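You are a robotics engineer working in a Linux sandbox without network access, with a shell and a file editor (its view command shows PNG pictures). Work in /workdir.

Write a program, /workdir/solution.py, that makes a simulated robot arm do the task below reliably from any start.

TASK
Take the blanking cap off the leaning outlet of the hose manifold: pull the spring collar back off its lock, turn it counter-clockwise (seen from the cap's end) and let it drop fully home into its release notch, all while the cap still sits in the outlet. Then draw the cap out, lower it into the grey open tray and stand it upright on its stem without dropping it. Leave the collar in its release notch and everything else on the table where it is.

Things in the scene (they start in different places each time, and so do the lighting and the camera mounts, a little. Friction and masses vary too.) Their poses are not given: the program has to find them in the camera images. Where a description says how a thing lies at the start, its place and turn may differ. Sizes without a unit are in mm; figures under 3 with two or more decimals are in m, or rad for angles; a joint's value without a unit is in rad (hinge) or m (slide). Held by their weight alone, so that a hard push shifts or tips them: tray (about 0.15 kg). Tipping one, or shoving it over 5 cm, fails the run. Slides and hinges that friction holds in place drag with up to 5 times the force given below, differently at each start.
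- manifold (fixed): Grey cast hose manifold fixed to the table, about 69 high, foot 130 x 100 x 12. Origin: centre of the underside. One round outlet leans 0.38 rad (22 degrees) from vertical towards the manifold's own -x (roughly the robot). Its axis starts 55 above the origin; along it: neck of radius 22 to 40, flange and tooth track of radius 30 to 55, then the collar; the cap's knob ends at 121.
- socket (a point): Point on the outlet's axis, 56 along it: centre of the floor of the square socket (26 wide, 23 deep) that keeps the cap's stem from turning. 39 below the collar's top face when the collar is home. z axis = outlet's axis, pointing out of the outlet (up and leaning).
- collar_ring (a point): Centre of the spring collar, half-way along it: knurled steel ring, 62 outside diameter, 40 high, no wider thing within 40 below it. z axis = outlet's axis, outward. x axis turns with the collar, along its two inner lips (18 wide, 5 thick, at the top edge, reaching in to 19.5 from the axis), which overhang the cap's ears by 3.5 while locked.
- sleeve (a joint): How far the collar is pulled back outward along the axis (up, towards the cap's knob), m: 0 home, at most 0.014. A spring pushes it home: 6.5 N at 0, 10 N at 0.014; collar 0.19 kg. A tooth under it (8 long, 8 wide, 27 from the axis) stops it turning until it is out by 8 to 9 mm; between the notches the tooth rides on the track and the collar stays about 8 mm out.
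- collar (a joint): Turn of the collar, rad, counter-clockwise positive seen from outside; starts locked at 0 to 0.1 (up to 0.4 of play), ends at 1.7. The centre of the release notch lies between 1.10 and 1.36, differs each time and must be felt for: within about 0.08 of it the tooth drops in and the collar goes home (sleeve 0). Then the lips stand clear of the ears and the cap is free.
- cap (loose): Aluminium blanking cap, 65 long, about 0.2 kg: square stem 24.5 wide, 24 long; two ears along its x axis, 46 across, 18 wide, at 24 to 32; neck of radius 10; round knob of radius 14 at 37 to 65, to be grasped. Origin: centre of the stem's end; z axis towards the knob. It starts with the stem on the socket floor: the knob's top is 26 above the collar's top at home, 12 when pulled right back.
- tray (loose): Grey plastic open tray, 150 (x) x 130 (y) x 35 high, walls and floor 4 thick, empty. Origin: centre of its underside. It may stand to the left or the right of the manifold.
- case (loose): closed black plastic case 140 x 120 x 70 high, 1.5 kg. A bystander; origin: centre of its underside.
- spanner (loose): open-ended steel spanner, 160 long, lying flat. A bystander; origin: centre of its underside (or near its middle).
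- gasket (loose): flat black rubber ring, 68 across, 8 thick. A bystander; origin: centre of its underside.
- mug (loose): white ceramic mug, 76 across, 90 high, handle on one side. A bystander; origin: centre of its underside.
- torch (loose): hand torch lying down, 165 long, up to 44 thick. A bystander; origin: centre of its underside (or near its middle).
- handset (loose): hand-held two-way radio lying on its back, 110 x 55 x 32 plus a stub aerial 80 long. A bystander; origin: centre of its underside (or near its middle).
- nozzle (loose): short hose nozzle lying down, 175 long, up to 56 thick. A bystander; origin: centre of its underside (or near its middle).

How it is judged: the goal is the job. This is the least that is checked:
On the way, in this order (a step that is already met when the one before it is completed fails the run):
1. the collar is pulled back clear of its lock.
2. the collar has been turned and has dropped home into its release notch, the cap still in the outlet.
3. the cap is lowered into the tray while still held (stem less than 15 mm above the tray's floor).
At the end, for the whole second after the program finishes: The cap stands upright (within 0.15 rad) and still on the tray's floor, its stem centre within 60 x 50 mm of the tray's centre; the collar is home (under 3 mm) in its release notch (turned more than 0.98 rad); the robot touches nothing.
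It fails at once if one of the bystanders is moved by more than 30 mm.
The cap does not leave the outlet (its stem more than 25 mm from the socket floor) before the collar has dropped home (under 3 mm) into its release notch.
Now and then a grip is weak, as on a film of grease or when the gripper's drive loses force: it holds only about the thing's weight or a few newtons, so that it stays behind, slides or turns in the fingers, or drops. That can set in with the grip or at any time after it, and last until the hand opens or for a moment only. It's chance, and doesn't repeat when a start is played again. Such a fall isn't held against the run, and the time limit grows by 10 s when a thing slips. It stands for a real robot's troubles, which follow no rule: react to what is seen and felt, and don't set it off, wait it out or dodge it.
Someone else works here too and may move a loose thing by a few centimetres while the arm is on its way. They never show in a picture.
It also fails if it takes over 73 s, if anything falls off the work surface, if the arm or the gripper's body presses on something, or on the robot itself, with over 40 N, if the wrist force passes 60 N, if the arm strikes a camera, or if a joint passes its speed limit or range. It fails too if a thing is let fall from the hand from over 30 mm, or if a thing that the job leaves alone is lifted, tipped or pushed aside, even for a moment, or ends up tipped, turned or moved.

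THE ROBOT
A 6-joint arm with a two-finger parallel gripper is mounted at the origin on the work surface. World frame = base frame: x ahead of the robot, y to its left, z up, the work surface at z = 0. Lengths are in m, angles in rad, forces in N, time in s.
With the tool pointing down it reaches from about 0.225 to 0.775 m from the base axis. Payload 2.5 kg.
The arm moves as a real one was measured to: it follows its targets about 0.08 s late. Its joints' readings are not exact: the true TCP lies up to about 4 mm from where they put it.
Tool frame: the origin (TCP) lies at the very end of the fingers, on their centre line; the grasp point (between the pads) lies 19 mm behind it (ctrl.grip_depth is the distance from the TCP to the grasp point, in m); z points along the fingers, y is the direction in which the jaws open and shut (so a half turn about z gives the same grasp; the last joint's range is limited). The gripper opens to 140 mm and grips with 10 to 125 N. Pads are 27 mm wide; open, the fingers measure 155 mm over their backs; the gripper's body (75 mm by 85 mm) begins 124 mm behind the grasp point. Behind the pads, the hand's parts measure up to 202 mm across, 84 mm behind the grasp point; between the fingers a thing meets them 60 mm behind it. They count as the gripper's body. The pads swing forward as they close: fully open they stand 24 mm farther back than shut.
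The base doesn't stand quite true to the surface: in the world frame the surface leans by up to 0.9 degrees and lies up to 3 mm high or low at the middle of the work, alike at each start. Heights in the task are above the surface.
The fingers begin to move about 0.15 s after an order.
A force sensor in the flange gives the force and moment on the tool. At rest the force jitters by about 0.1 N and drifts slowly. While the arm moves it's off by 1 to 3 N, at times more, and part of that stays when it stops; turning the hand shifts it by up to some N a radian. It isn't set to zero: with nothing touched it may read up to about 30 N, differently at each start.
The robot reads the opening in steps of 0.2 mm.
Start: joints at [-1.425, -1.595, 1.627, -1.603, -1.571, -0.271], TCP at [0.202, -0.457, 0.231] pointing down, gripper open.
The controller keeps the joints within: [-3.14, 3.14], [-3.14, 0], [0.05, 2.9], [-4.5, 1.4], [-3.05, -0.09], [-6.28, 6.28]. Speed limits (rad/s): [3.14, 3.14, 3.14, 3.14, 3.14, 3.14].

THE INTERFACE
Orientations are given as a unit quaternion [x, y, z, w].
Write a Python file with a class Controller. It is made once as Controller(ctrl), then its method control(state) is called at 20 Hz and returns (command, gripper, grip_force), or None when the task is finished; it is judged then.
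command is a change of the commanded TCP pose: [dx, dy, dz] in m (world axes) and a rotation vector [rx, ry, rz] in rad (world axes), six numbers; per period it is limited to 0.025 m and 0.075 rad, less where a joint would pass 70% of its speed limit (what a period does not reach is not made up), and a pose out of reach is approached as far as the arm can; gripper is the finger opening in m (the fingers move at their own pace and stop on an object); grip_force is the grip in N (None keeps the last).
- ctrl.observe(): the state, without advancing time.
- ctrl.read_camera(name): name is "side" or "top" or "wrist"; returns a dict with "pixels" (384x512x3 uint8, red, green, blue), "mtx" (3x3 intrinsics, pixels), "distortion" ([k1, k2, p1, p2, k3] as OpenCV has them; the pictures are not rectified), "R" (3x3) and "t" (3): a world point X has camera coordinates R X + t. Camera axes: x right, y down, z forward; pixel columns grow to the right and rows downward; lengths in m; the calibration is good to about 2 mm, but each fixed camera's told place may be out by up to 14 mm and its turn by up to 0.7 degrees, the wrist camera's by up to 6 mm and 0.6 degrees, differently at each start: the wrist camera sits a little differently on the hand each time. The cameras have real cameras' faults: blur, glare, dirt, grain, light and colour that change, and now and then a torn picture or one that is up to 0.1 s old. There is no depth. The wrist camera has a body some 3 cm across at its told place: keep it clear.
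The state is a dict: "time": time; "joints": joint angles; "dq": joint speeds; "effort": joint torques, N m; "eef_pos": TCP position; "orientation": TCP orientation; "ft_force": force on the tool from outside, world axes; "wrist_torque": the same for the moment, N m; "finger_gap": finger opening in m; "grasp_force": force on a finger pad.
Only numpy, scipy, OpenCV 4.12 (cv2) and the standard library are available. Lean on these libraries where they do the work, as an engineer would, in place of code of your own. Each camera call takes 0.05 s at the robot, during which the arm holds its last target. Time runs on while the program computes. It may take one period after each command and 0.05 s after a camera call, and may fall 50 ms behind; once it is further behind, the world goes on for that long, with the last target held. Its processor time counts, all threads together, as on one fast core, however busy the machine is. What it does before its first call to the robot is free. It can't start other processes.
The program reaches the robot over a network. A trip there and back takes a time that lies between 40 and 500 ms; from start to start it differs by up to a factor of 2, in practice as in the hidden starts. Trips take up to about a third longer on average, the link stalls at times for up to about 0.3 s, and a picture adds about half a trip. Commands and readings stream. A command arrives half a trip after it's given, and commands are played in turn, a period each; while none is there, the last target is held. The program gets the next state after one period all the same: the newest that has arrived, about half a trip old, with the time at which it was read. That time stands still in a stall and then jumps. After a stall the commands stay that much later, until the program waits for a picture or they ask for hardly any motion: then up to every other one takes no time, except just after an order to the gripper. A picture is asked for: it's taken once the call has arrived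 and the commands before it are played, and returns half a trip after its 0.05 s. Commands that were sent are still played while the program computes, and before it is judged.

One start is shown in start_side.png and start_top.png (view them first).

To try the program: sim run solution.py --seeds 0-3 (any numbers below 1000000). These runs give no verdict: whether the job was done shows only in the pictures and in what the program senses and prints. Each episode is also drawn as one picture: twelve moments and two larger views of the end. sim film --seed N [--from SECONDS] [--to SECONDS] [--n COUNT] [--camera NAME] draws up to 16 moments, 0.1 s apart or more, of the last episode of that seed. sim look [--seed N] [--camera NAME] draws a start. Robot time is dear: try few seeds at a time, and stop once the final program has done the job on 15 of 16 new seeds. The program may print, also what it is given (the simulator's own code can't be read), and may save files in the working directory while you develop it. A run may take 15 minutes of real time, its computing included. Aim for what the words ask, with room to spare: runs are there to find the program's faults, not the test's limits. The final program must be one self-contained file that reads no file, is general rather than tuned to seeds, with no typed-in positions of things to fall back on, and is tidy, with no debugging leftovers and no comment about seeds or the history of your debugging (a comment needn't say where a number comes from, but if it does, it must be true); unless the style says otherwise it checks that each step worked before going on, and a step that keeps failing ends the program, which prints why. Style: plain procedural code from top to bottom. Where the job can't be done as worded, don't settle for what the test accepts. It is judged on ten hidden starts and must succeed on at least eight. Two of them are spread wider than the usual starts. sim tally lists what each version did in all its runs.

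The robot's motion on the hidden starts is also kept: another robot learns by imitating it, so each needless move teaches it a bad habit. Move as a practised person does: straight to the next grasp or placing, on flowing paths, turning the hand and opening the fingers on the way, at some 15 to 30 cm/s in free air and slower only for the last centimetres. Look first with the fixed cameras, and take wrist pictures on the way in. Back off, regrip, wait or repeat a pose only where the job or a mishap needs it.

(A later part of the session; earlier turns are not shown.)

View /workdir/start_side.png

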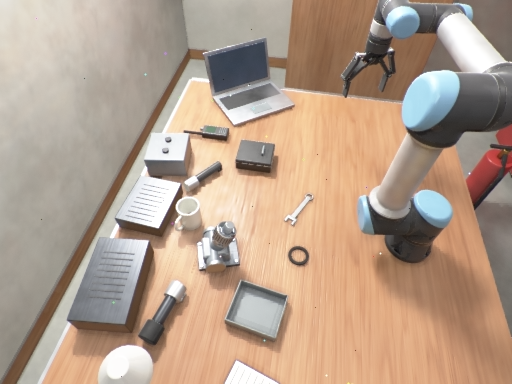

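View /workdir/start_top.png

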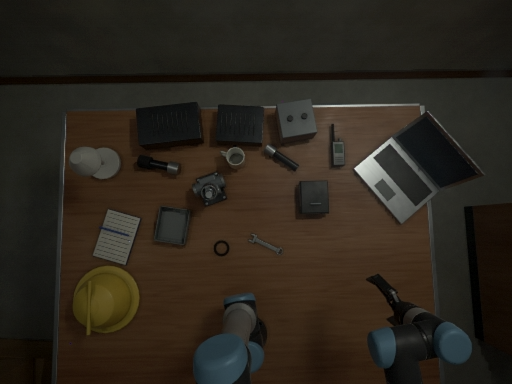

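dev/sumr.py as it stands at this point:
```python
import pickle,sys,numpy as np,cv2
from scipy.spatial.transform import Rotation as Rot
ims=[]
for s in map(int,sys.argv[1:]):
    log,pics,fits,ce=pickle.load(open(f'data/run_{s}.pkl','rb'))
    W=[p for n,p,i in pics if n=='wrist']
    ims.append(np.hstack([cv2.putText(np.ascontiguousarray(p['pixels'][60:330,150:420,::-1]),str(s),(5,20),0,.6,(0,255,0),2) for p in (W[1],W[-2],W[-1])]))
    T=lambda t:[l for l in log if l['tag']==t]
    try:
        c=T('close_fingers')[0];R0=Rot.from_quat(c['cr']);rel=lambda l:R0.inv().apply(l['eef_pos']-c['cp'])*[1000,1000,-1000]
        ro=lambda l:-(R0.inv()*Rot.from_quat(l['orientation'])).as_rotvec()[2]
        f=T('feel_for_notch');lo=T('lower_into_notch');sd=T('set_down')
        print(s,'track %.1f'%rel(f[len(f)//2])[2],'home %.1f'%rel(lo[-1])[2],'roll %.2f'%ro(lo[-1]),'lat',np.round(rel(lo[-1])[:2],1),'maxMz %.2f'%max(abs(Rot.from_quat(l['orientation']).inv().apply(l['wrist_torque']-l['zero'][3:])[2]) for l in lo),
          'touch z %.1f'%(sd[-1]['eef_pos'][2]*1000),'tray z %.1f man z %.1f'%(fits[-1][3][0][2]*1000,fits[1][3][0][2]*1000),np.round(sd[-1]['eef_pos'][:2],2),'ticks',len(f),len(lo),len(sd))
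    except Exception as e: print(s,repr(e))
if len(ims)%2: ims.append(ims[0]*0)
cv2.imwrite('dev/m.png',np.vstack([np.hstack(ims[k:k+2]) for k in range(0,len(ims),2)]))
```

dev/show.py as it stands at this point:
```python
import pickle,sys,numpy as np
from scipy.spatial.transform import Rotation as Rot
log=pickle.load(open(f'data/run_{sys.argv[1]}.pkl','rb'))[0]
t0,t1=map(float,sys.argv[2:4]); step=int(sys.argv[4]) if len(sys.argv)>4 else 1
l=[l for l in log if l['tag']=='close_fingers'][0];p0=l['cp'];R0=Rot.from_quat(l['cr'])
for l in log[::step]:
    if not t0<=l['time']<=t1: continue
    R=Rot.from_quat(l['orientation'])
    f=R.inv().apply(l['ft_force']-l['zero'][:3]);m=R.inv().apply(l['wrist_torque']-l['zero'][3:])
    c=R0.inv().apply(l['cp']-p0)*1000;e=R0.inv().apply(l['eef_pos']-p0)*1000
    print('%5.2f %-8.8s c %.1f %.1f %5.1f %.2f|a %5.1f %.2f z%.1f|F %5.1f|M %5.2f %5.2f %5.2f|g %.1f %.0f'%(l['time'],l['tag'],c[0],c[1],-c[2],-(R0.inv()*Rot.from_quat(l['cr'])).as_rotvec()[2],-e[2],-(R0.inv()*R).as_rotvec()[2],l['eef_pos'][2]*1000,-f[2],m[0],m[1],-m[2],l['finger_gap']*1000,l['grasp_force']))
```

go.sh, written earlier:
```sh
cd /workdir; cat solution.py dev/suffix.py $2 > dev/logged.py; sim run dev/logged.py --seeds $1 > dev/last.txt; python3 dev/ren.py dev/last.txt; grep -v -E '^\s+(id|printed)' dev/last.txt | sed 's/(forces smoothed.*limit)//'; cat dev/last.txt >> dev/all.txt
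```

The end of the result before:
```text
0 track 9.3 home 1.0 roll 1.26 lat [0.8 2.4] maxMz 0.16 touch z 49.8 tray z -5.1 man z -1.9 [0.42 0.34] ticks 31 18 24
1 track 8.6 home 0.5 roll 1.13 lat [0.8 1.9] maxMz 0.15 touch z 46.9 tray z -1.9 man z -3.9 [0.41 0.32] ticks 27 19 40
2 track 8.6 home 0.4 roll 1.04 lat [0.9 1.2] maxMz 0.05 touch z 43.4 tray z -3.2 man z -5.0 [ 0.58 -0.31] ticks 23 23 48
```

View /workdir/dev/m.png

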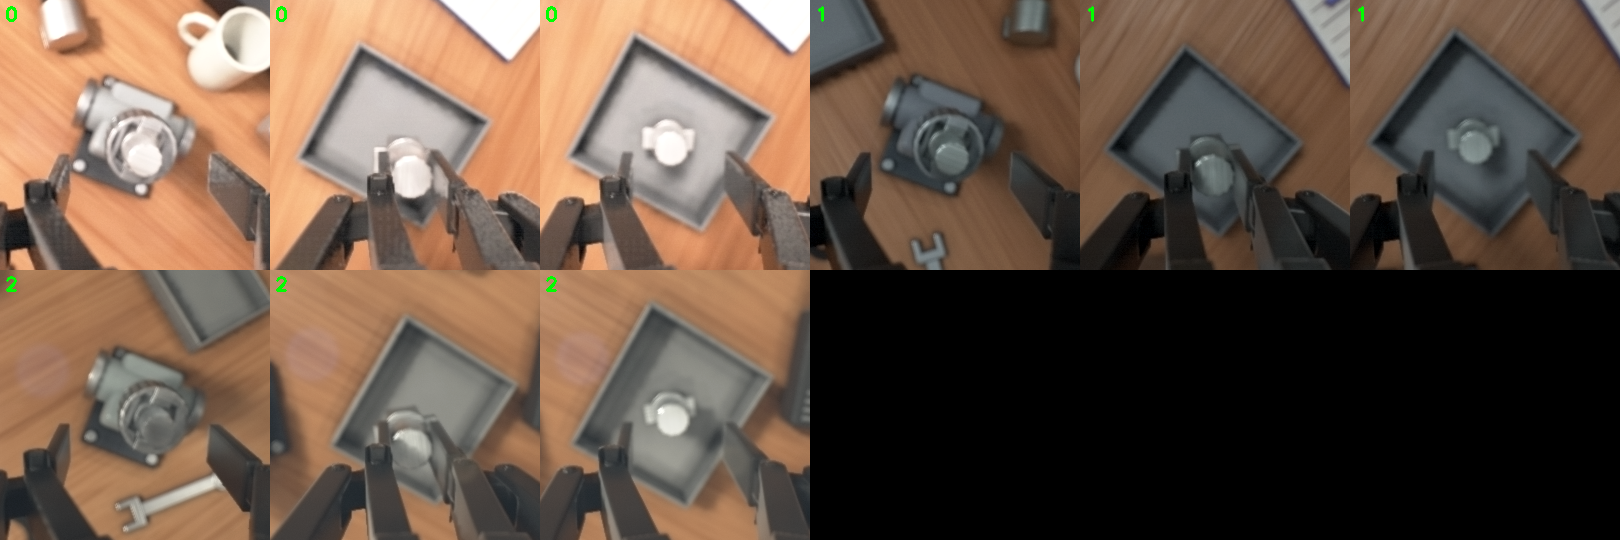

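```bash
cd /workdir; bash dev/go.sh 4-11 | grep -v -E 'PADS|table|drawn,'; python3 dev/sumr.py 4 5 6 7 8 9 10 11
```

View /workdir/dev/m.png

```text
seed 4: ran (17.17 s, 0.62 s of it while the program computed)
  peaks : {'wrist_N': 11.52, 'joint_speed': 0.29}
      fit ['MANIFOLD'] [698.6  89.2  -7.8] d [ 8. -5. -8.] yaw -0.291 d 0.004 q 0.34
    The collar is home in its release notch.
      fit ['TRAY'] [483.7 261.3  -3.8] d [ 7. -3. -4.] yaw -0.048 d -0.019 q 0.33
    The cap stands in the tray.
seed 5: ran (17.17 s, 0.67 s of it while the program computed)
  peaks : {'wrist_N': 15.0, 'joint_speed': 0.41}
      fit ['MANIFOLD'] [462.8 138.4  -4.4] d [ 1. -4. -4.] yaw -0.269 d -0.010 q 0.38
    The collar is home in its release notch.
      fit ['TRAY'] [484.  338.2  -0.9] d [ 2. -7. -1.] yaw -0.042 d -0.017 q 0.40
    The cap stands in the tray.
seed 6: ran (17.15 s, 0.57 s of it while the program computed)
  peaks : {'wrist_N': 18.91, 'joint_speed': 0.37}
      fit ['MANIFOLD'] [496.2  44.3  -4.9] d [ 1. -5. -5.] yaw -0.018 d 0.002 q 0.30
    The collar is home in its release notch.
      fit ['TRAY'] [360.6 302.    1.3] d [-0. -5.  1.] yaw -0.209 d -0.006 q 0.35
    The cap stands in the tray.
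seed 7: ran (17.61 s, 0.45 s of it while the program computed)
  peaks : {'wrist_N': 11.24, 'joint_speed': 0.29}
      fit ['MANIFOLD'] [580.4 147.5  -5.3] d [ 1. -7. -5.] yaw -0.416 d -0.020 q 0.38
    The collar is home in its release notch.
      fit ['TRAY'] [403.5 289.7  -2. ] d [ 6. -3. -2.] yaw -0.121 d -0.032 q 0.31
    The cap stands in the tray.
seed 8: ran (17.2 s, 0.53 s of it while the program computed)
  peaks : {'wrist_N': 25.18, 'joint_speed': 0.31}; upsets: ['tray was moved 16 mm at 11.9 s']
      fit ['MANIFOLD'] [ 5.323e+02 -1.000e-01 -4.500e+00] d [ 4.  8. -5.] yaw 0.086 d -0.004 q 0.40
    The collar is home in its release notch.
      fit ['TRAY'] [ 5.180e+02  2.927e+02 -3.000e-01] d [13. 20. -0.] yaw -0.138 d -0.004 q 0.40
    The cap stands in the tray.
seed 9: ran (17.99 s, 0.58 s of it while the program computed)
  peaks : {'wrist_N': 16.28, 'joint_speed': 0.28}; upsets: ['tray was moved 22 mm at 12.7 s']
      fit ['MANIFOLD'] [596.5 143.8  -4. ] d [ -3. -19.  -4.] yaw -0.136 d -0.015 q 0.39
    The collar is home in its release notch.
      fit ['TRAY'] [422.4 331.7  -0.5] d [-21. -25.  -0.] yaw -0.101 d 0.009 q 0.29
    The cap stands in the tray.
seed 10: ran (16.86 s, 0.35 s of it while the program computed)
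  peaks : {'wrist_N': 11.38, 'joint_speed': 0.34}
      fit ['MANIFOLD'] [ 621.2 -131.2   -7.2] d [  3. -18.  -7.] yaw -0.634 d -0.009 q 0.36
    The collar is home in its release notch.
      fit ['TRAY'] [ 604.3 -304.6   -4.5] d [  3. -14.  -5.] yaw 0.019 d -0.004 q 0.37
    The cap stands in the tray.
seed 11: ran (17.44 s, 0.47 s of it while the program computed)
  peaks : {'wrist_N': 12.81, 'joint_speed': 0.28}
      fit ['MANIFOLD'] [649.3 -15.4  -6.8] d [ 0. -3. -7.] yaw -0.241 d -0.016 q 0.37
    The collar is home in its release notch.
      fit ['TRAY'] [ 384.7 -413.8   -4. ] d [-7. -2. -4.] yaw 0.052 d 0.006 q 0.34
    The cap stands in the tray.
8 run
4 track 8.6 home 0.4 roll 1.04 lat [1.5 2.1] maxMz 0.15 touch z 44.0 tray z -3.8 man z -7.8 [0.48 0.26] ticks 22 19 43
5 track 8.6 home 0.4 roll 1.06 lat [0.7 1.1] maxMz 0.35 touch z 46.0 tray z -0.9 man z -4.4 [0.48 0.34] ticks 23 22 45
6 track 8.5 home 0.4 roll 1.12 lat [1.1 2.2] maxMz 0.83 touch z 46.7 tray z 1.3 man z -4.9 [0.36 0.3 ] ticks 25 17 50
7 track 8.7 home 0.3 roll 1.20 lat [1.2 1.2] maxMz 0.14 touch z 46.0 tray z -2.0 man z -5.3 [0.4  0.29] ticks 30 22 42
8 track 8.6 home 0.5 roll 1.17 lat [1.1 0.5] maxMz 0.09 touch z 46.4 tray z -0.3 man z -4.5 [0.52 0.29] ticks 29 19 46
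9 track 8.7 home 0.4 roll 1.05 lat [0.1 0.5] maxMz 0.97 touch z 47.0 tray z -0.5 man z -4.0 [0.42 0.33] ticks 26 26 45
10 track 8.8 home 0.6 roll 1.33 lat [1.6 2.5] maxMz 1.16 touch z 42.1 tray z -4.5 man z -7.2 [ 0.6 -0.3] ticks 32 16 47
11 track 8.8 home 0.6 roll 1.03 lat [1.2 0.1] maxMz 0.04 touch z 42.1 tray z -4.0 man z -6.8 [ 0.38 -0.41] ticks 21 19 48
```

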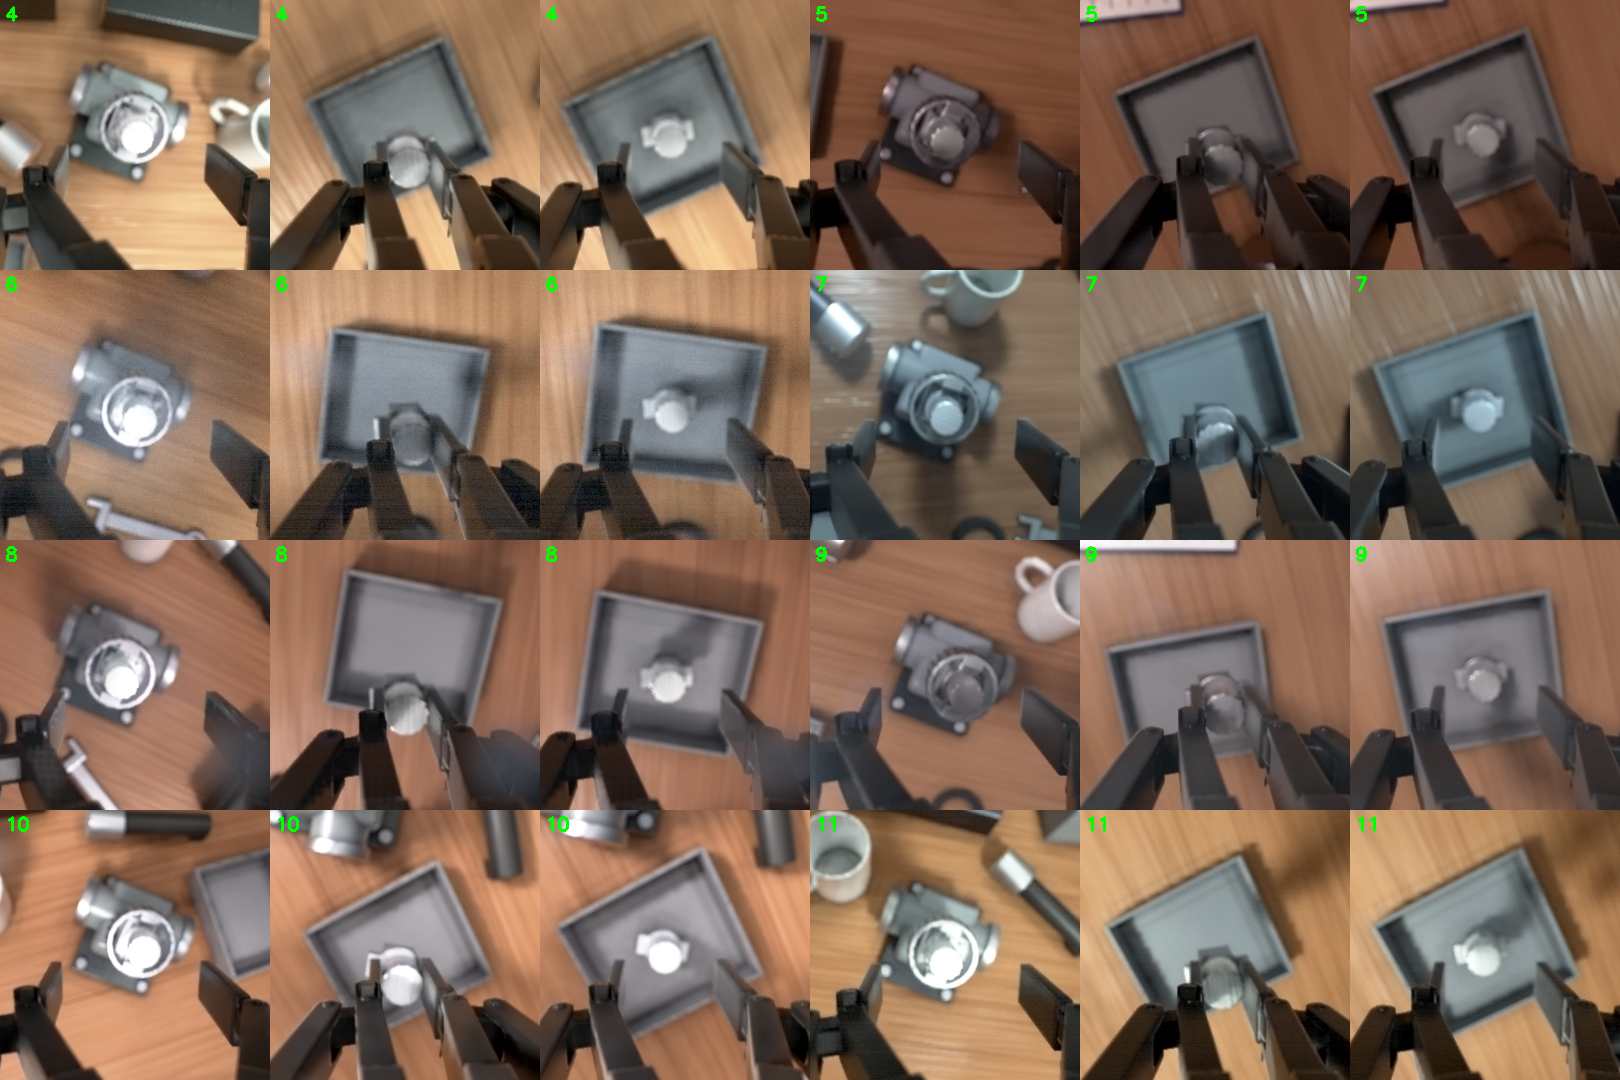

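```bash
cd /workdir; for s in 6 9 10 5; do echo == $s; python3 dev/show.py $s 3 30 | grep -B7 -A1 lower_in | cut -c1-110; done; python3 dev/show.py 8 3 30 | grep -E 'close_fi|pull_col' | head -22
```

```text
== 6
 7.08 feel_for c 0.6 1.9   8.7 0.86|a   8.7 0.79 z118.0|F  -3.3|M -0.69  0.13  0.43|g 58.2 42
 7.12 feel_for c 0.6 2.0   8.6 0.88|a   8.7 0.81 z118.0|F  -3.4|M -0.84  0.15  0.47|g 58.2 42
 7.17 feel_for c 0.7 2.0   8.6 0.90|a   8.6 0.83 z118.0|F  -3.2|M -0.85  0.12  0.48|g 58.2 42
 7.22 feel_for c 0.7 2.0   8.6 0.92|a   8.6 0.85 z118.0|F  -3.2|M -0.76  0.08  0.48|g 58.2 42
 7.28 feel_for c 0.8 2.1   8.5 0.94|a   8.6 0.87 z118.0|F  -2.5|M -0.66  0.06  0.52|g 58.2 42
 7.33 feel_for c 0.8 2.1   8.5 0.96|a   8.6 0.89 z118.0|F  -2.2|M -0.63  0.06  0.56|g 58.2 42
 7.38 feel_for c 0.8 2.1   8.5 0.98|a   8.5 0.91 z118.0|F  -4.3|M -0.80  0.11  0.58|g 58.2 42
 7.42 lower_in c 0.9 2.2   7.8 0.99|a   8.4 0.93 z117.9|F  -7.0|M -1.16  0.24  0.61|g 58.2 42
 7.47 lower_in c 1.0 2.2   7.1 1.00|a   8.3 0.95 z117.8|F -10.3|M -1.54  0.29  0.61|g 58.2 42
 7.53 lower_in c 1.1 2.3   6.4 1.01|a   8.2 0.97 z117.7|F -10.7|M -1.57  0.27  0.62|g 58.2 42
 7.58 lower_in c 1.2 2.3   5.7 1.02|a   7.9 0.98 z117.4|F -10.2|M -1.43  0.26  0.63|g 58.2 42
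 7.62 lower_in c 1.3 2.3   5.0 1.03|a   7.2 0.99 z116.8|F  -9.3|M -1.16  0.19  0.67|g 58.2 42
 7.67 lower_in c 1.4 2.3   4.3 1.04|a   6.6 1.00 z116.2|F  -7.4|M -0.68  0.10  0.76|g 58.2 42
 7.72 lower_in c 1.4 2.4   3.6 1.05|a   5.9 1.01 z115.6|F  -6.4|M -0.48  0.05  0.83|g 58.2 42
 7.78 lower_in c 1.4 2.4   2.9 1.06|a   5.1 1.02 z114.9|F  -8.7|M -0.65  0.04  0.78|g 58.2 42
 7.83 lower_in c 1.5 2.4   2.2 1.07|a   4.4 1.03 z114.2|F  -9.4|M -0.75  0.04  0.69|g 58.2 42
 7.88 lower_in c 1.5 2.4   1.5 1.08|a   3.7 1.04 z113.5|F  -8.5|M -0.72  0.02  0.68|g 58.2 42
 7.92 lower_in c 1.6 2.5   1.3 1.09|a   2.9 1.05 z112.9|F  -8.9|M -0.66 -0.00  0.66|g 58.2 42
 7.97 lower_in c 1.6 2.5   1.1 1.10|a   2.3 1.07 z112.3|F  -8.3|M -0.59 -0.01  0.70|g 58.2 42
 8.03 lower_in c 1.6 2.5   0.9 1.11|a   1.5 1.08 z111.6|F  -8.8|M -0.56 -0.01  0.69|g 58.2 42
 8.07 lower_in c 1.7 2.5   0.7 1.12|a   1.1 1.09 z111.3|F  -8.4|M -0.52 -0.01  0.71|g 58.2 42
 8.12 lower_in c 1.7 2.5   0.5 1.14|a   0.8 1.10 z110.9|F  -8.0|M -0.48 -0.03  0.70|g 58.2 42
 8.18 lower_in c 1.7 2.6   0.3 1.15|a   0.6 1.11 z110.8|F  -8.3|M -0.41 -0.01  0.71|g 58.2 42
 8.22 lower_in c 1.7 2.5   0.1 1.16|a   0.4 1.12 z110.6|F  -1.0|M  0.56  0.00  0.73|g 58.2 42
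 8.28 open_fin c 1.7 2.5   0.1 1.16|a   0.3 1.13 z110.6|F   5.2|M  1.50  0.04  0.75|g 58.2 43
== 9
 7.88 feel_for c 0.3 0.4   8.7 0.89|a   8.7 0.82 z118.7|F  -2.2|M -0.00  0.13 -0.48|g 58.4 42
 7.93 feel_for c 0.3 0.4   8.7 0.91|a   8.7 0.84 z118.7|F  -1.7|M  0.03  0.11 -0.48|g 58.4 42
 7.98 feel_for c 0.3 0.4   8.7 0.93|a   8.7 0.86 z118.7|F  -1.1|M  0.08  0.04 -0.50|g 58.4 42
 8.03 feel_for c 0.3 0.4   8.6 0.95|a   8.7 0.88 z118.7|F  -0.8|M  0.15 -0.01 -0.50|g 58.4 42
 8.08 feel_for c 0.3 0.4   8.6 0.97|a   8.6 0.90 z118.6|F  -0.5|M  0.18 -0.01 -0.47|g 58.4 42
 8.13 feel_for c 0.3 0.4   8.6 0.99|a   8.6 0.92 z118.6|F  -1.0|M  0.11  0.05 -0.49|g 58.4 42
 8.18 feel_for c 0.3 0.4   8.5 1.01|a   8.6 0.94 z118.5|F  -2.7|M -0.10  0.25 -0.46|g 58.4 42
 8.23 lower_in c 0.3 0.4   7.8 1.01|a   8.5 0.96 z118.5|F  -6.3|M -0.47  0.54 -0.46|g 58.4 42
 8.28 lower_in c 0.4 0.4   7.1 1.00|a   8.4 0.98 z118.4|F  -8.8|M -0.88  0.80 -0.46|g 58.4 42
 8.33 lower_in c 0.5 0.3   6.4 0.99|a   8.3 1.00 z118.2|F  -9.9|M -1.04  0.89 -0.47|g 58.4 41
 8.38 lower_in c 0.6 0.3   5.7 0.98|a   7.9 1.00 z117.9|F  -8.6|M -0.85  0.71 -0.45|g 58.4 41
 8.43 lower_in c 0.6 0.3   5.0 0.98|a   7.3 1.00 z117.4|F  -2.1|M  0.01  0.10 -0.25|g 58.4 42
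 8.47 lower_in c 0.5 0.3   4.9 0.98|a   6.9 1.00 z116.9|F   5.3|M  1.04 -0.65  0.08|g 58.4 42
 8.53 lower_in c 0.3 0.3   5.6 0.99|a   6.3 0.99 z116.4|F  16.5|M  2.62 -1.80  0.52|g 58.4 42
 8.58 lower_in c 0.0 0.4   6.1 1.01|a   5.6 0.99 z115.7|F  13.2|M  2.37 -2.09  0.97|g 58.4 40
 8.63 lower_in c -0.2 0.4   6.7 1.02|a   5.3 0.99 z115.4|F  14.5|M  2.46 -1.88  0.97|g 58.4 40
 8.68 lower_in c -0.3 0.4   6.6 1.03|a   5.4 0.99 z115.5|F   5.6|M  1.23 -0.91  0.77|g 58.4 40
 8.73 lower_in c -0.3 0.4   5.9 1.04|a   5.7 1.00 z115.8|F  -4.9|M -0.43  0.25  0.47|g 58.2 41
 8.78 lower_in c -0.2 0.4   5.2 1.04|a   6.3 1.01 z116.3|F  -3.9|M -0.77  0.33 -0.07|g 58.2 42
 8.83 lower_in c -0.1 0.4   4.5 1.03|a   6.5 1.02 z116.5|F  -6.1|M -1.18  0.57 -0.40|g 58.2 42
 8.88 lower_in c 0.0 0.4   3.8 1.03|a   6.2 1.03 z116.3|F  -8.0|M -1.39  0.79 -0.40|g 58.2 42
 8.93 lower_in c 0.1 0.4   3.1 1.03|a   5.6 1.04 z115.7|F  -7.2|M -1.25  0.76 -0.33|g 58.2 42
 8.98 lower_in c 0.2 0.4   2.4 1.03|a   4.9 1.04 z115.1|F  -7.6|M -1.06  0.71 -0.14|g 58.2 42
 9.03 lower_in c 0.3 0.4   1.7 1.03|a   4.1 1.03 z114.3|F  -6.4|M -0.79  0.55  0.14|g 58.2 41
 9.08 lower_in c 0.3 0.4   1.5 1.03|a   3.4 1.03 z113.7|F  -4.5|M -0.52  0.37  0.30|g 58.2 41
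 9.13 lower_in c 0.4 0.4   1.3 1.03|a   2.7 1.03 z113.0|F  -3.8|M -0.33  0.25  0.38|g 58.2 41
 9.18 lower_in c 0.4 0.4   1.1 1.04|a   2.0 1.03 z112.3|F  -3.4|M -0.23  0.17  0.42|g 58.2 41
 9.23 lower_in c 0.4 0.4   0.9 1.05|a   1.5 1.03 z111.9|F  -3.4|M -0.17  0.12  0.42|g 58.2 41
 9.28 lower_in c 0.4 0.4   0.7 1.05|a   1.2 1.03 z111.6|F  -4.0|M -0.17  0.10  0.27|g 58.2 41
 9.33 lower_in c 0.4 0.4   0.5 1.05|a   0.9 1.04 z111.4|F  -4.6|M -0.24  0.11 -0.00|g 58.2 42
 9.38 lower_in c 0.5 0.4   0.3 1.05|a   0.8 1.04 z111.3|F  -5.8|M -0.37  0.14 -0.14|g 58.2 42
 9.43 lower_in c 0.5 0.4   0.1 1.05|a   0.5 1.05 z111.0|F  -5.3|M -0.41  0.18 -0.24|g 58.2 42
 9.48 lower_in c 0.4 0.4  -0.1 1.05|a   0.4 1.05 z110.9|F   1.7|M  0.55 -0.28 -0.24|g 58.4 42
 9.53 open_fin c 0.4 0.4  -0.1 1.05|a   0.3 1.05 z110.9|F   5.9|M  1.17 -0.61 -0.24|g 58.4 43
== 10
 7.30 feel_for c 1.1 2.3   8.7 1.02|a   8.7 0.95 z115.9|F   1.3|M -0.25 -0.22  0.77|g 58.2 42
 7.35 feel_for c 1.1 2.3   8.7 1.04|a   8.7 0.97 z115.9|F   2.2|M -0.27 -0.22  0.79|g 58.2 42
 7.40 feel_for c 1.1 2.4   8.7 1.06|a   8.8 0.99 z116.0|F   2.1|M -0.28 -0.19  0.82|g 58.2 42
 7.45 feel_for c 1.1 2.4   8.7 1.08|a   8.7 1.01 z116.0|F   1.5|M -0.33 -0.14  0.83|g 58.2 42
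 7.50 feel_for c 1.1 2.4   8.7 1.10|a   8.7 1.03 z116.0|F   1.0|M -0.43 -0.02  0.87|g 58.2 42
 7.55 feel_for c 1.2 2.4   8.7 1.12|a   8.7 1.05 z115.9|F  -1.0|M -0.65  0.16  0.90|g 58.2 42
 7.60 feel_for c 1.3 2.4   8.6 1.14|a   8.6 1.07 z115.9|F  -3.7|M -1.00  0.40  0.94|g 58.2 42
 7.65 lower_in c 1.4 2.4   7.9 1.16|a   8.5 1.09 z115.8|F  -7.0|M -1.43  0.65  0.96|g 58.2 42
 7.70 lower_in c 1.5 2.4   7.2 1.17|a   8.4 1.11 z115.7|F  -9.6|M -1.76  0.83  0.98|g 58.2 41
 7.75 lower_in c 1.7 2.4   6.5 1.19|a   8.3 1.13 z115.6|F  -9.8|M -1.78  0.77  1.00|g 58.2 41
 7.80 lower_in c 1.8 2.4   5.8 1.20|a   7.9 1.15 z115.2|F  -9.9|M -1.66  0.69  0.99|g 58.2 41
 7.85 lower_in c 1.9 2.4   5.1 1.22|a   7.3 1.16 z114.7|F  -9.6|M -1.55  0.60  1.01|g 58.2 41
 7.90 lower_in c 2.0 2.5   4.4 1.23|a   6.6 1.18 z114.0|F  -9.8|M -1.43  0.49  1.01|g 58.2 41
 7.95 lower_in c 2.1 2.5   3.7 1.25|a   5.8 1.19 z113.3|F  -8.7|M -1.27  0.38  1.04|g 58.2 41
 8.00 lower_in c 2.2 2.5   3.0 1.26|a   5.1 1.21 z112.7|F  -9.1|M -1.10  0.31  1.03|g 58.2 42
 8.05 lower_in c 2.3 2.5   2.3 1.28|a   4.3 1.22 z112.0|F  -8.6|M -0.97  0.23  1.06|g 58.2 42
 8.10 lower_in c 2.3 2.5   1.6 1.29|a   3.6 1.24 z111.3|F  -8.2|M -0.84  0.19  1.08|g 58.2 42
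 8.15 lower_in c 2.4 2.5   1.4 1.31|a   2.9 1.25 z110.7|F  -8.0|M -0.72  0.12  1.11|g 58.2 42
 8.20 lower_in c 2.4 2.5   1.2 1.32|a   2.2 1.27 z110.0|F  -7.5|M -0.62  0.10  1.11|g 58.2 42
 8.25 lower_in c 2.5 2.5   1.0 1.34|a   1.4 1.28 z109.4|F  -7.4|M -0.62  0.07  1.10|g 58.2 42
 8.30 lower_in c 2.5 2.5   0.8 1.35|a   0.9 1.30 z108.9|F  -7.2|M -0.56  0.06  1.13|g 58.2 42
 8.35 lower_in c 2.5 2.5   0.6 1.37|a   0.7 1.31 z108.7|F  -5.3|M -0.36  0.02  1.15|g 58.2 42
 8.40 lower_in c 2.5 2.5   0.5 1.38|a   0.6 1.33 z108.6|F   0.3|M  0.66 -0.24  1.16|g 58.2 42
 8.45 open_fin c 2.5 2.5   0.5 1.38|a   0.5 1.34 z108.6|F   3.5|M  1.24 -0.39  1.16|g 58.2 43
== 5
 7.47 feel_for c 0.5 1.1   8.8 0.83|a   8.7 0.76 z118.4|F  -2.6|M -0.10  0.04  0.26|g 58.6 42
 7.53 feel_for c 0.5 1.1   8.8 0.85|a   8.8 0.78 z118.5|F  -2.1|M -0.18  0.13  0.27|g 58.6 42
 7.58 feel_for c 0.5 1.1   8.7 0.87|a   8.8 0.80 z118.5|F  -2.8|M -0.23  0.10  0.28|g 58.6 42
 7.62 feel_for c 0.6 1.1   8.7 0.89|a   8.7 0.82 z118.5|F  -2.1|M -0.19  0.01  0.28|g 58.6 42
 7.67 feel_for c 0.6 1.1   8.7 0.91|a   8.7 0.84 z118.5|F  -1.4|M -0.17 -0.09  0.30|g 58.6 42
 7.72 feel_for c 0.6 1.1   8.6 0.93|a   8.7 0.86 z118.4|F  -2.3|M -0.19 -0.03  0.33|g 58.6 42
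 7.78 feel_for c 0.6 1.2   8.6 0.95|a   8.6 0.88 z118.4|F  -2.8|M -0.28  0.16  0.31|g 58.6 42
 7.83 lower_in c 0.6 1.1   8.4 0.97|a   8.5 0.90 z118.3|F  -6.4|M -0.56  0.47  0.35|g 58.6 42
 7.88 lower_in c 0.7 1.1   8.2 0.99|a   8.5 0.92 z118.3|F  -8.9|M -0.89  0.79  0.34|g 58.6 42
 7.92 lower_in c 0.8 1.1   8.0 1.01|a   8.3 0.94 z118.1|F -10.7|M -1.02  0.92  0.32|g 58.6 41
 7.97 lower_in c 0.9 1.1   7.8 1.03|a   8.2 0.96 z118.0|F -10.6|M -1.07  0.90  0.31|g 58.6 41
 8.03 lower_in c 1.0 1.1   7.6 1.05|a   8.0 0.98 z117.8|F -10.2|M -1.01  0.80  0.31|g 58.6 41
 8.07 lower_in c 1.1 1.1   6.9 1.06|a   7.7 1.00 z117.6|F  -9.9|M -0.92  0.65  0.31|g 58.6 41
 8.12 lower_in c 1.2 1.1   6.2 1.06|a   7.5 1.02 z117.3|F -10.5|M -0.79  0.53  0.29|g 58.6 41
 8.18 lower_in c 1.2 1.1   5.5 1.06|a   7.2 1.04 z117.1|F  -9.6|M -0.68  0.37  0.32|g 58.6 41
 8.22 lower_in c 1.3 1.1   4.8 1.06|a   6.6 1.06 z116.6|F -10.4|M -0.60  0.28  0.33|g 58.6 41
 8.28 lower_in c 1.3 1.1   4.1 1.06|a   6.0 1.06 z116.0|F  -9.9|M -0.50  0.27  0.31|g 58.6 41
 8.32 lower_in c 1.4 1.1   3.4 1.06|a   5.3 1.06 z115.3|F  -9.3|M -0.42  0.24  0.31|g 58.6 41
 8.38 lower_in c 1.4 1.1   2.7 1.06|a   4.6 1.06 z114.7|F -10.1|M -0.37  0.19  0.32|g 58.6 42
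 8.43 lower_in c 1.4 1.1   2.0 1.06|a   3.9 1.06 z114.0|F -10.1|M -0.26  0.15  0.32|g 58.6 42
 8.47 lower_in c 1.4 1.1   1.8 1.06|a   3.2 1.06 z113.4|F  -8.9|M -0.18  0.13  0.32|g 58.6 42
 8.53 lower_in c 1.4 1.1   1.6 1.06|a   2.5 1.06 z112.7|F  -9.0|M -0.13  0.08  0.32|g 58.6 42
 8.57 lower_in c 1.5 1.1   1.4 1.06|a   1.8 1.06 z112.1|F  -8.9|M -0.14  0.10  0.30|g 58.6 42
 8.62 lower_in c 1.5 1.1   1.2 1.06|a   1.4 1.06 z111.7|F  -8.7|M -0.09  0.06  0.32|g 58.6 42
 8.68 lower_in c 1.5 1.1   1.0 1.06|a   1.2 1.06 z111.5|F  -8.5|M -0.05  0.03  0.31|g 58.6 42
 8.72 lower_in c 1.5 1.1   0.8 1.06|a   0.9 1.06 z111.3|F  -8.7|M -0.01 -0.01  0.31|g 58.6 42
 8.78 lower_in c 1.5 1.1   0.6 1.06|a   0.7 1.06 z111.1|F  -8.3|M  0.03 -0.04  0.30|g 58.6 42
 8.82 lower_in c 1.4 1.1   0.4 1.06|a   0.5 1.06 z110.9|F  -4.2|M  0.37 -0.27  0.32|g 58.6 42
 8.88 lower_in c 1.3 1.1   0.3 1.06|a   0.4 1.06 z110.9|F   2.0|M  1.12 -0.79  0.33|g 58.6 42
 8.93 open_fin c 1.3 1.1   0.3 1.06|a   0.4 1.06 z110.9|F   6.8|M  1.70 -1.19  0.32|g 58.6 43
 4.39 close_fi c 0.0 0.0  -0.0 -0.00|a   7.0 -0.00 z116.3|F   0.9|M -0.02 -0.01  0.00|g 89.9 0
 4.44 close_fi c 0.0 0.0  -0.0 -0.00|a   3.2 -0.00 z112.7|F   0.6|M -0.02  0.01 -0.00|g 89.9 0
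 4.49 close_fi c 0.0 0.0  -0.0 -0.00|a   1.0 -0.00 z110.7|F   0.5|M -0.02 -0.01  0.01|g 89.9 0
 4.54 close_fi c 0.0 0.0  -0.0 -0.00|a   0.1 -0.00 z109.9|F   1.1|M -0.01 -0.01  0.01|g 89.9 0
 4.59 close_fi c 0.0 0.0  -0.0 -0.00|a  -0.0 -0.00 z109.8|F   1.8|M -0.02 -0.00  0.00|g 89.9 0
 4.64 close_fi c 0.0 0.0  -0.0 -0.00|a  -0.1 -0.00 z109.8|F   1.5|M -0.02  0.01  0.01|g 82.1 0
 4.69 close_fi c 0.0 0.0  -0.0 -0.00|a  -0.0 0.00 z109.9|F   1.8|M -0.01 -0.01 -0.00|g 69.8 0
 4.74 pull_col c -0.2 -0.5   1.0 -0.00|a  -0.1 0.00 z109.7|F  38.8|M  6.77 -2.63 -0.06|g 58.7 39
 4.79 pull_col c -0.4 -0.8   2.0 -0.00|a   0.1 0.00 z110.0|F  21.2|M  4.27 -2.18 -0.08|g 58.7 38
 4.84 pull_col c -0.5 -1.1   3.0 -0.00|a   0.2 0.00 z110.0|F  18.0|M  3.87 -1.87 -0.08|g 58.7 38
 4.89 pull_col c -0.5 -1.2   4.0 -0.00|a   0.6 0.00 z110.2|F  -2.8|M  1.56  0.17 -0.10|g 58.6 40
 4.94 pull_col c -0.4 -1.2   5.0 -0.00|a   1.1 0.00 z110.7|F  -8.6|M  0.24  1.38 -0.10|g 58.4 41
 4.99 pull_col c -0.3 -1.2   6.0 -0.00|a   2.1 0.00 z111.6|F  -8.8|M -0.31  1.58 -0.11|g 58.4 41
 5.04 pull_col c -0.1 -1.2   7.0 -0.00|a   3.1 0.00 z112.5|F  -9.1|M -0.58  1.62 -0.12|g 58.4 41
 5.09 pull_col c -0.0 -1.1   8.0 -0.00|a   4.1 -0.00 z113.5|F  -9.3|M -0.68  1.53 -0.10|g 58.4 41
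 5.14 pull_col c 0.1 -1.1   9.0 -0.00|a   5.1 -0.00 z114.4|F -10.1|M -0.72  1.38 -0.10|g 58.4 41
 5.19 pull_col c 0.2 -1.0  10.0 -0.00|a   6.1 -0.00 z115.3|F -10.2|M -0.69  1.22 -0.10|g 58.4 41
 5.24 pull_col c 0.2 -1.0  11.0 -0.00|a   7.0 -0.00 z116.2|F -10.6|M -0.66  1.07 -0.09|g 58.4 41
 5.29 pull_col c 0.3 -0.9  12.0 -0.00|a   8.0 -0.00 z117.1|F -11.3|M -0.63  0.95 -0.10|g 58.4 41
 9.29 close_fi c 1.6 0.9  38.0 1.17|a  31.9 1.17 z140.3|F   0.1|M -0.02 -0.03 -0.01|g 76.0 0
 9.34 close_fi c 1.6 0.9  38.0 1.17|a  35.3 1.17 z143.4|F  -0.2|M -0.01 -0.03  0.01|g 76.0 0
 9.39 close_fi c 1.6 0.9  38.0 1.17|a  37.2 1.17 z145.2|F  -0.3|M -0.02 -0.03  0.00|g 76.0 0
```

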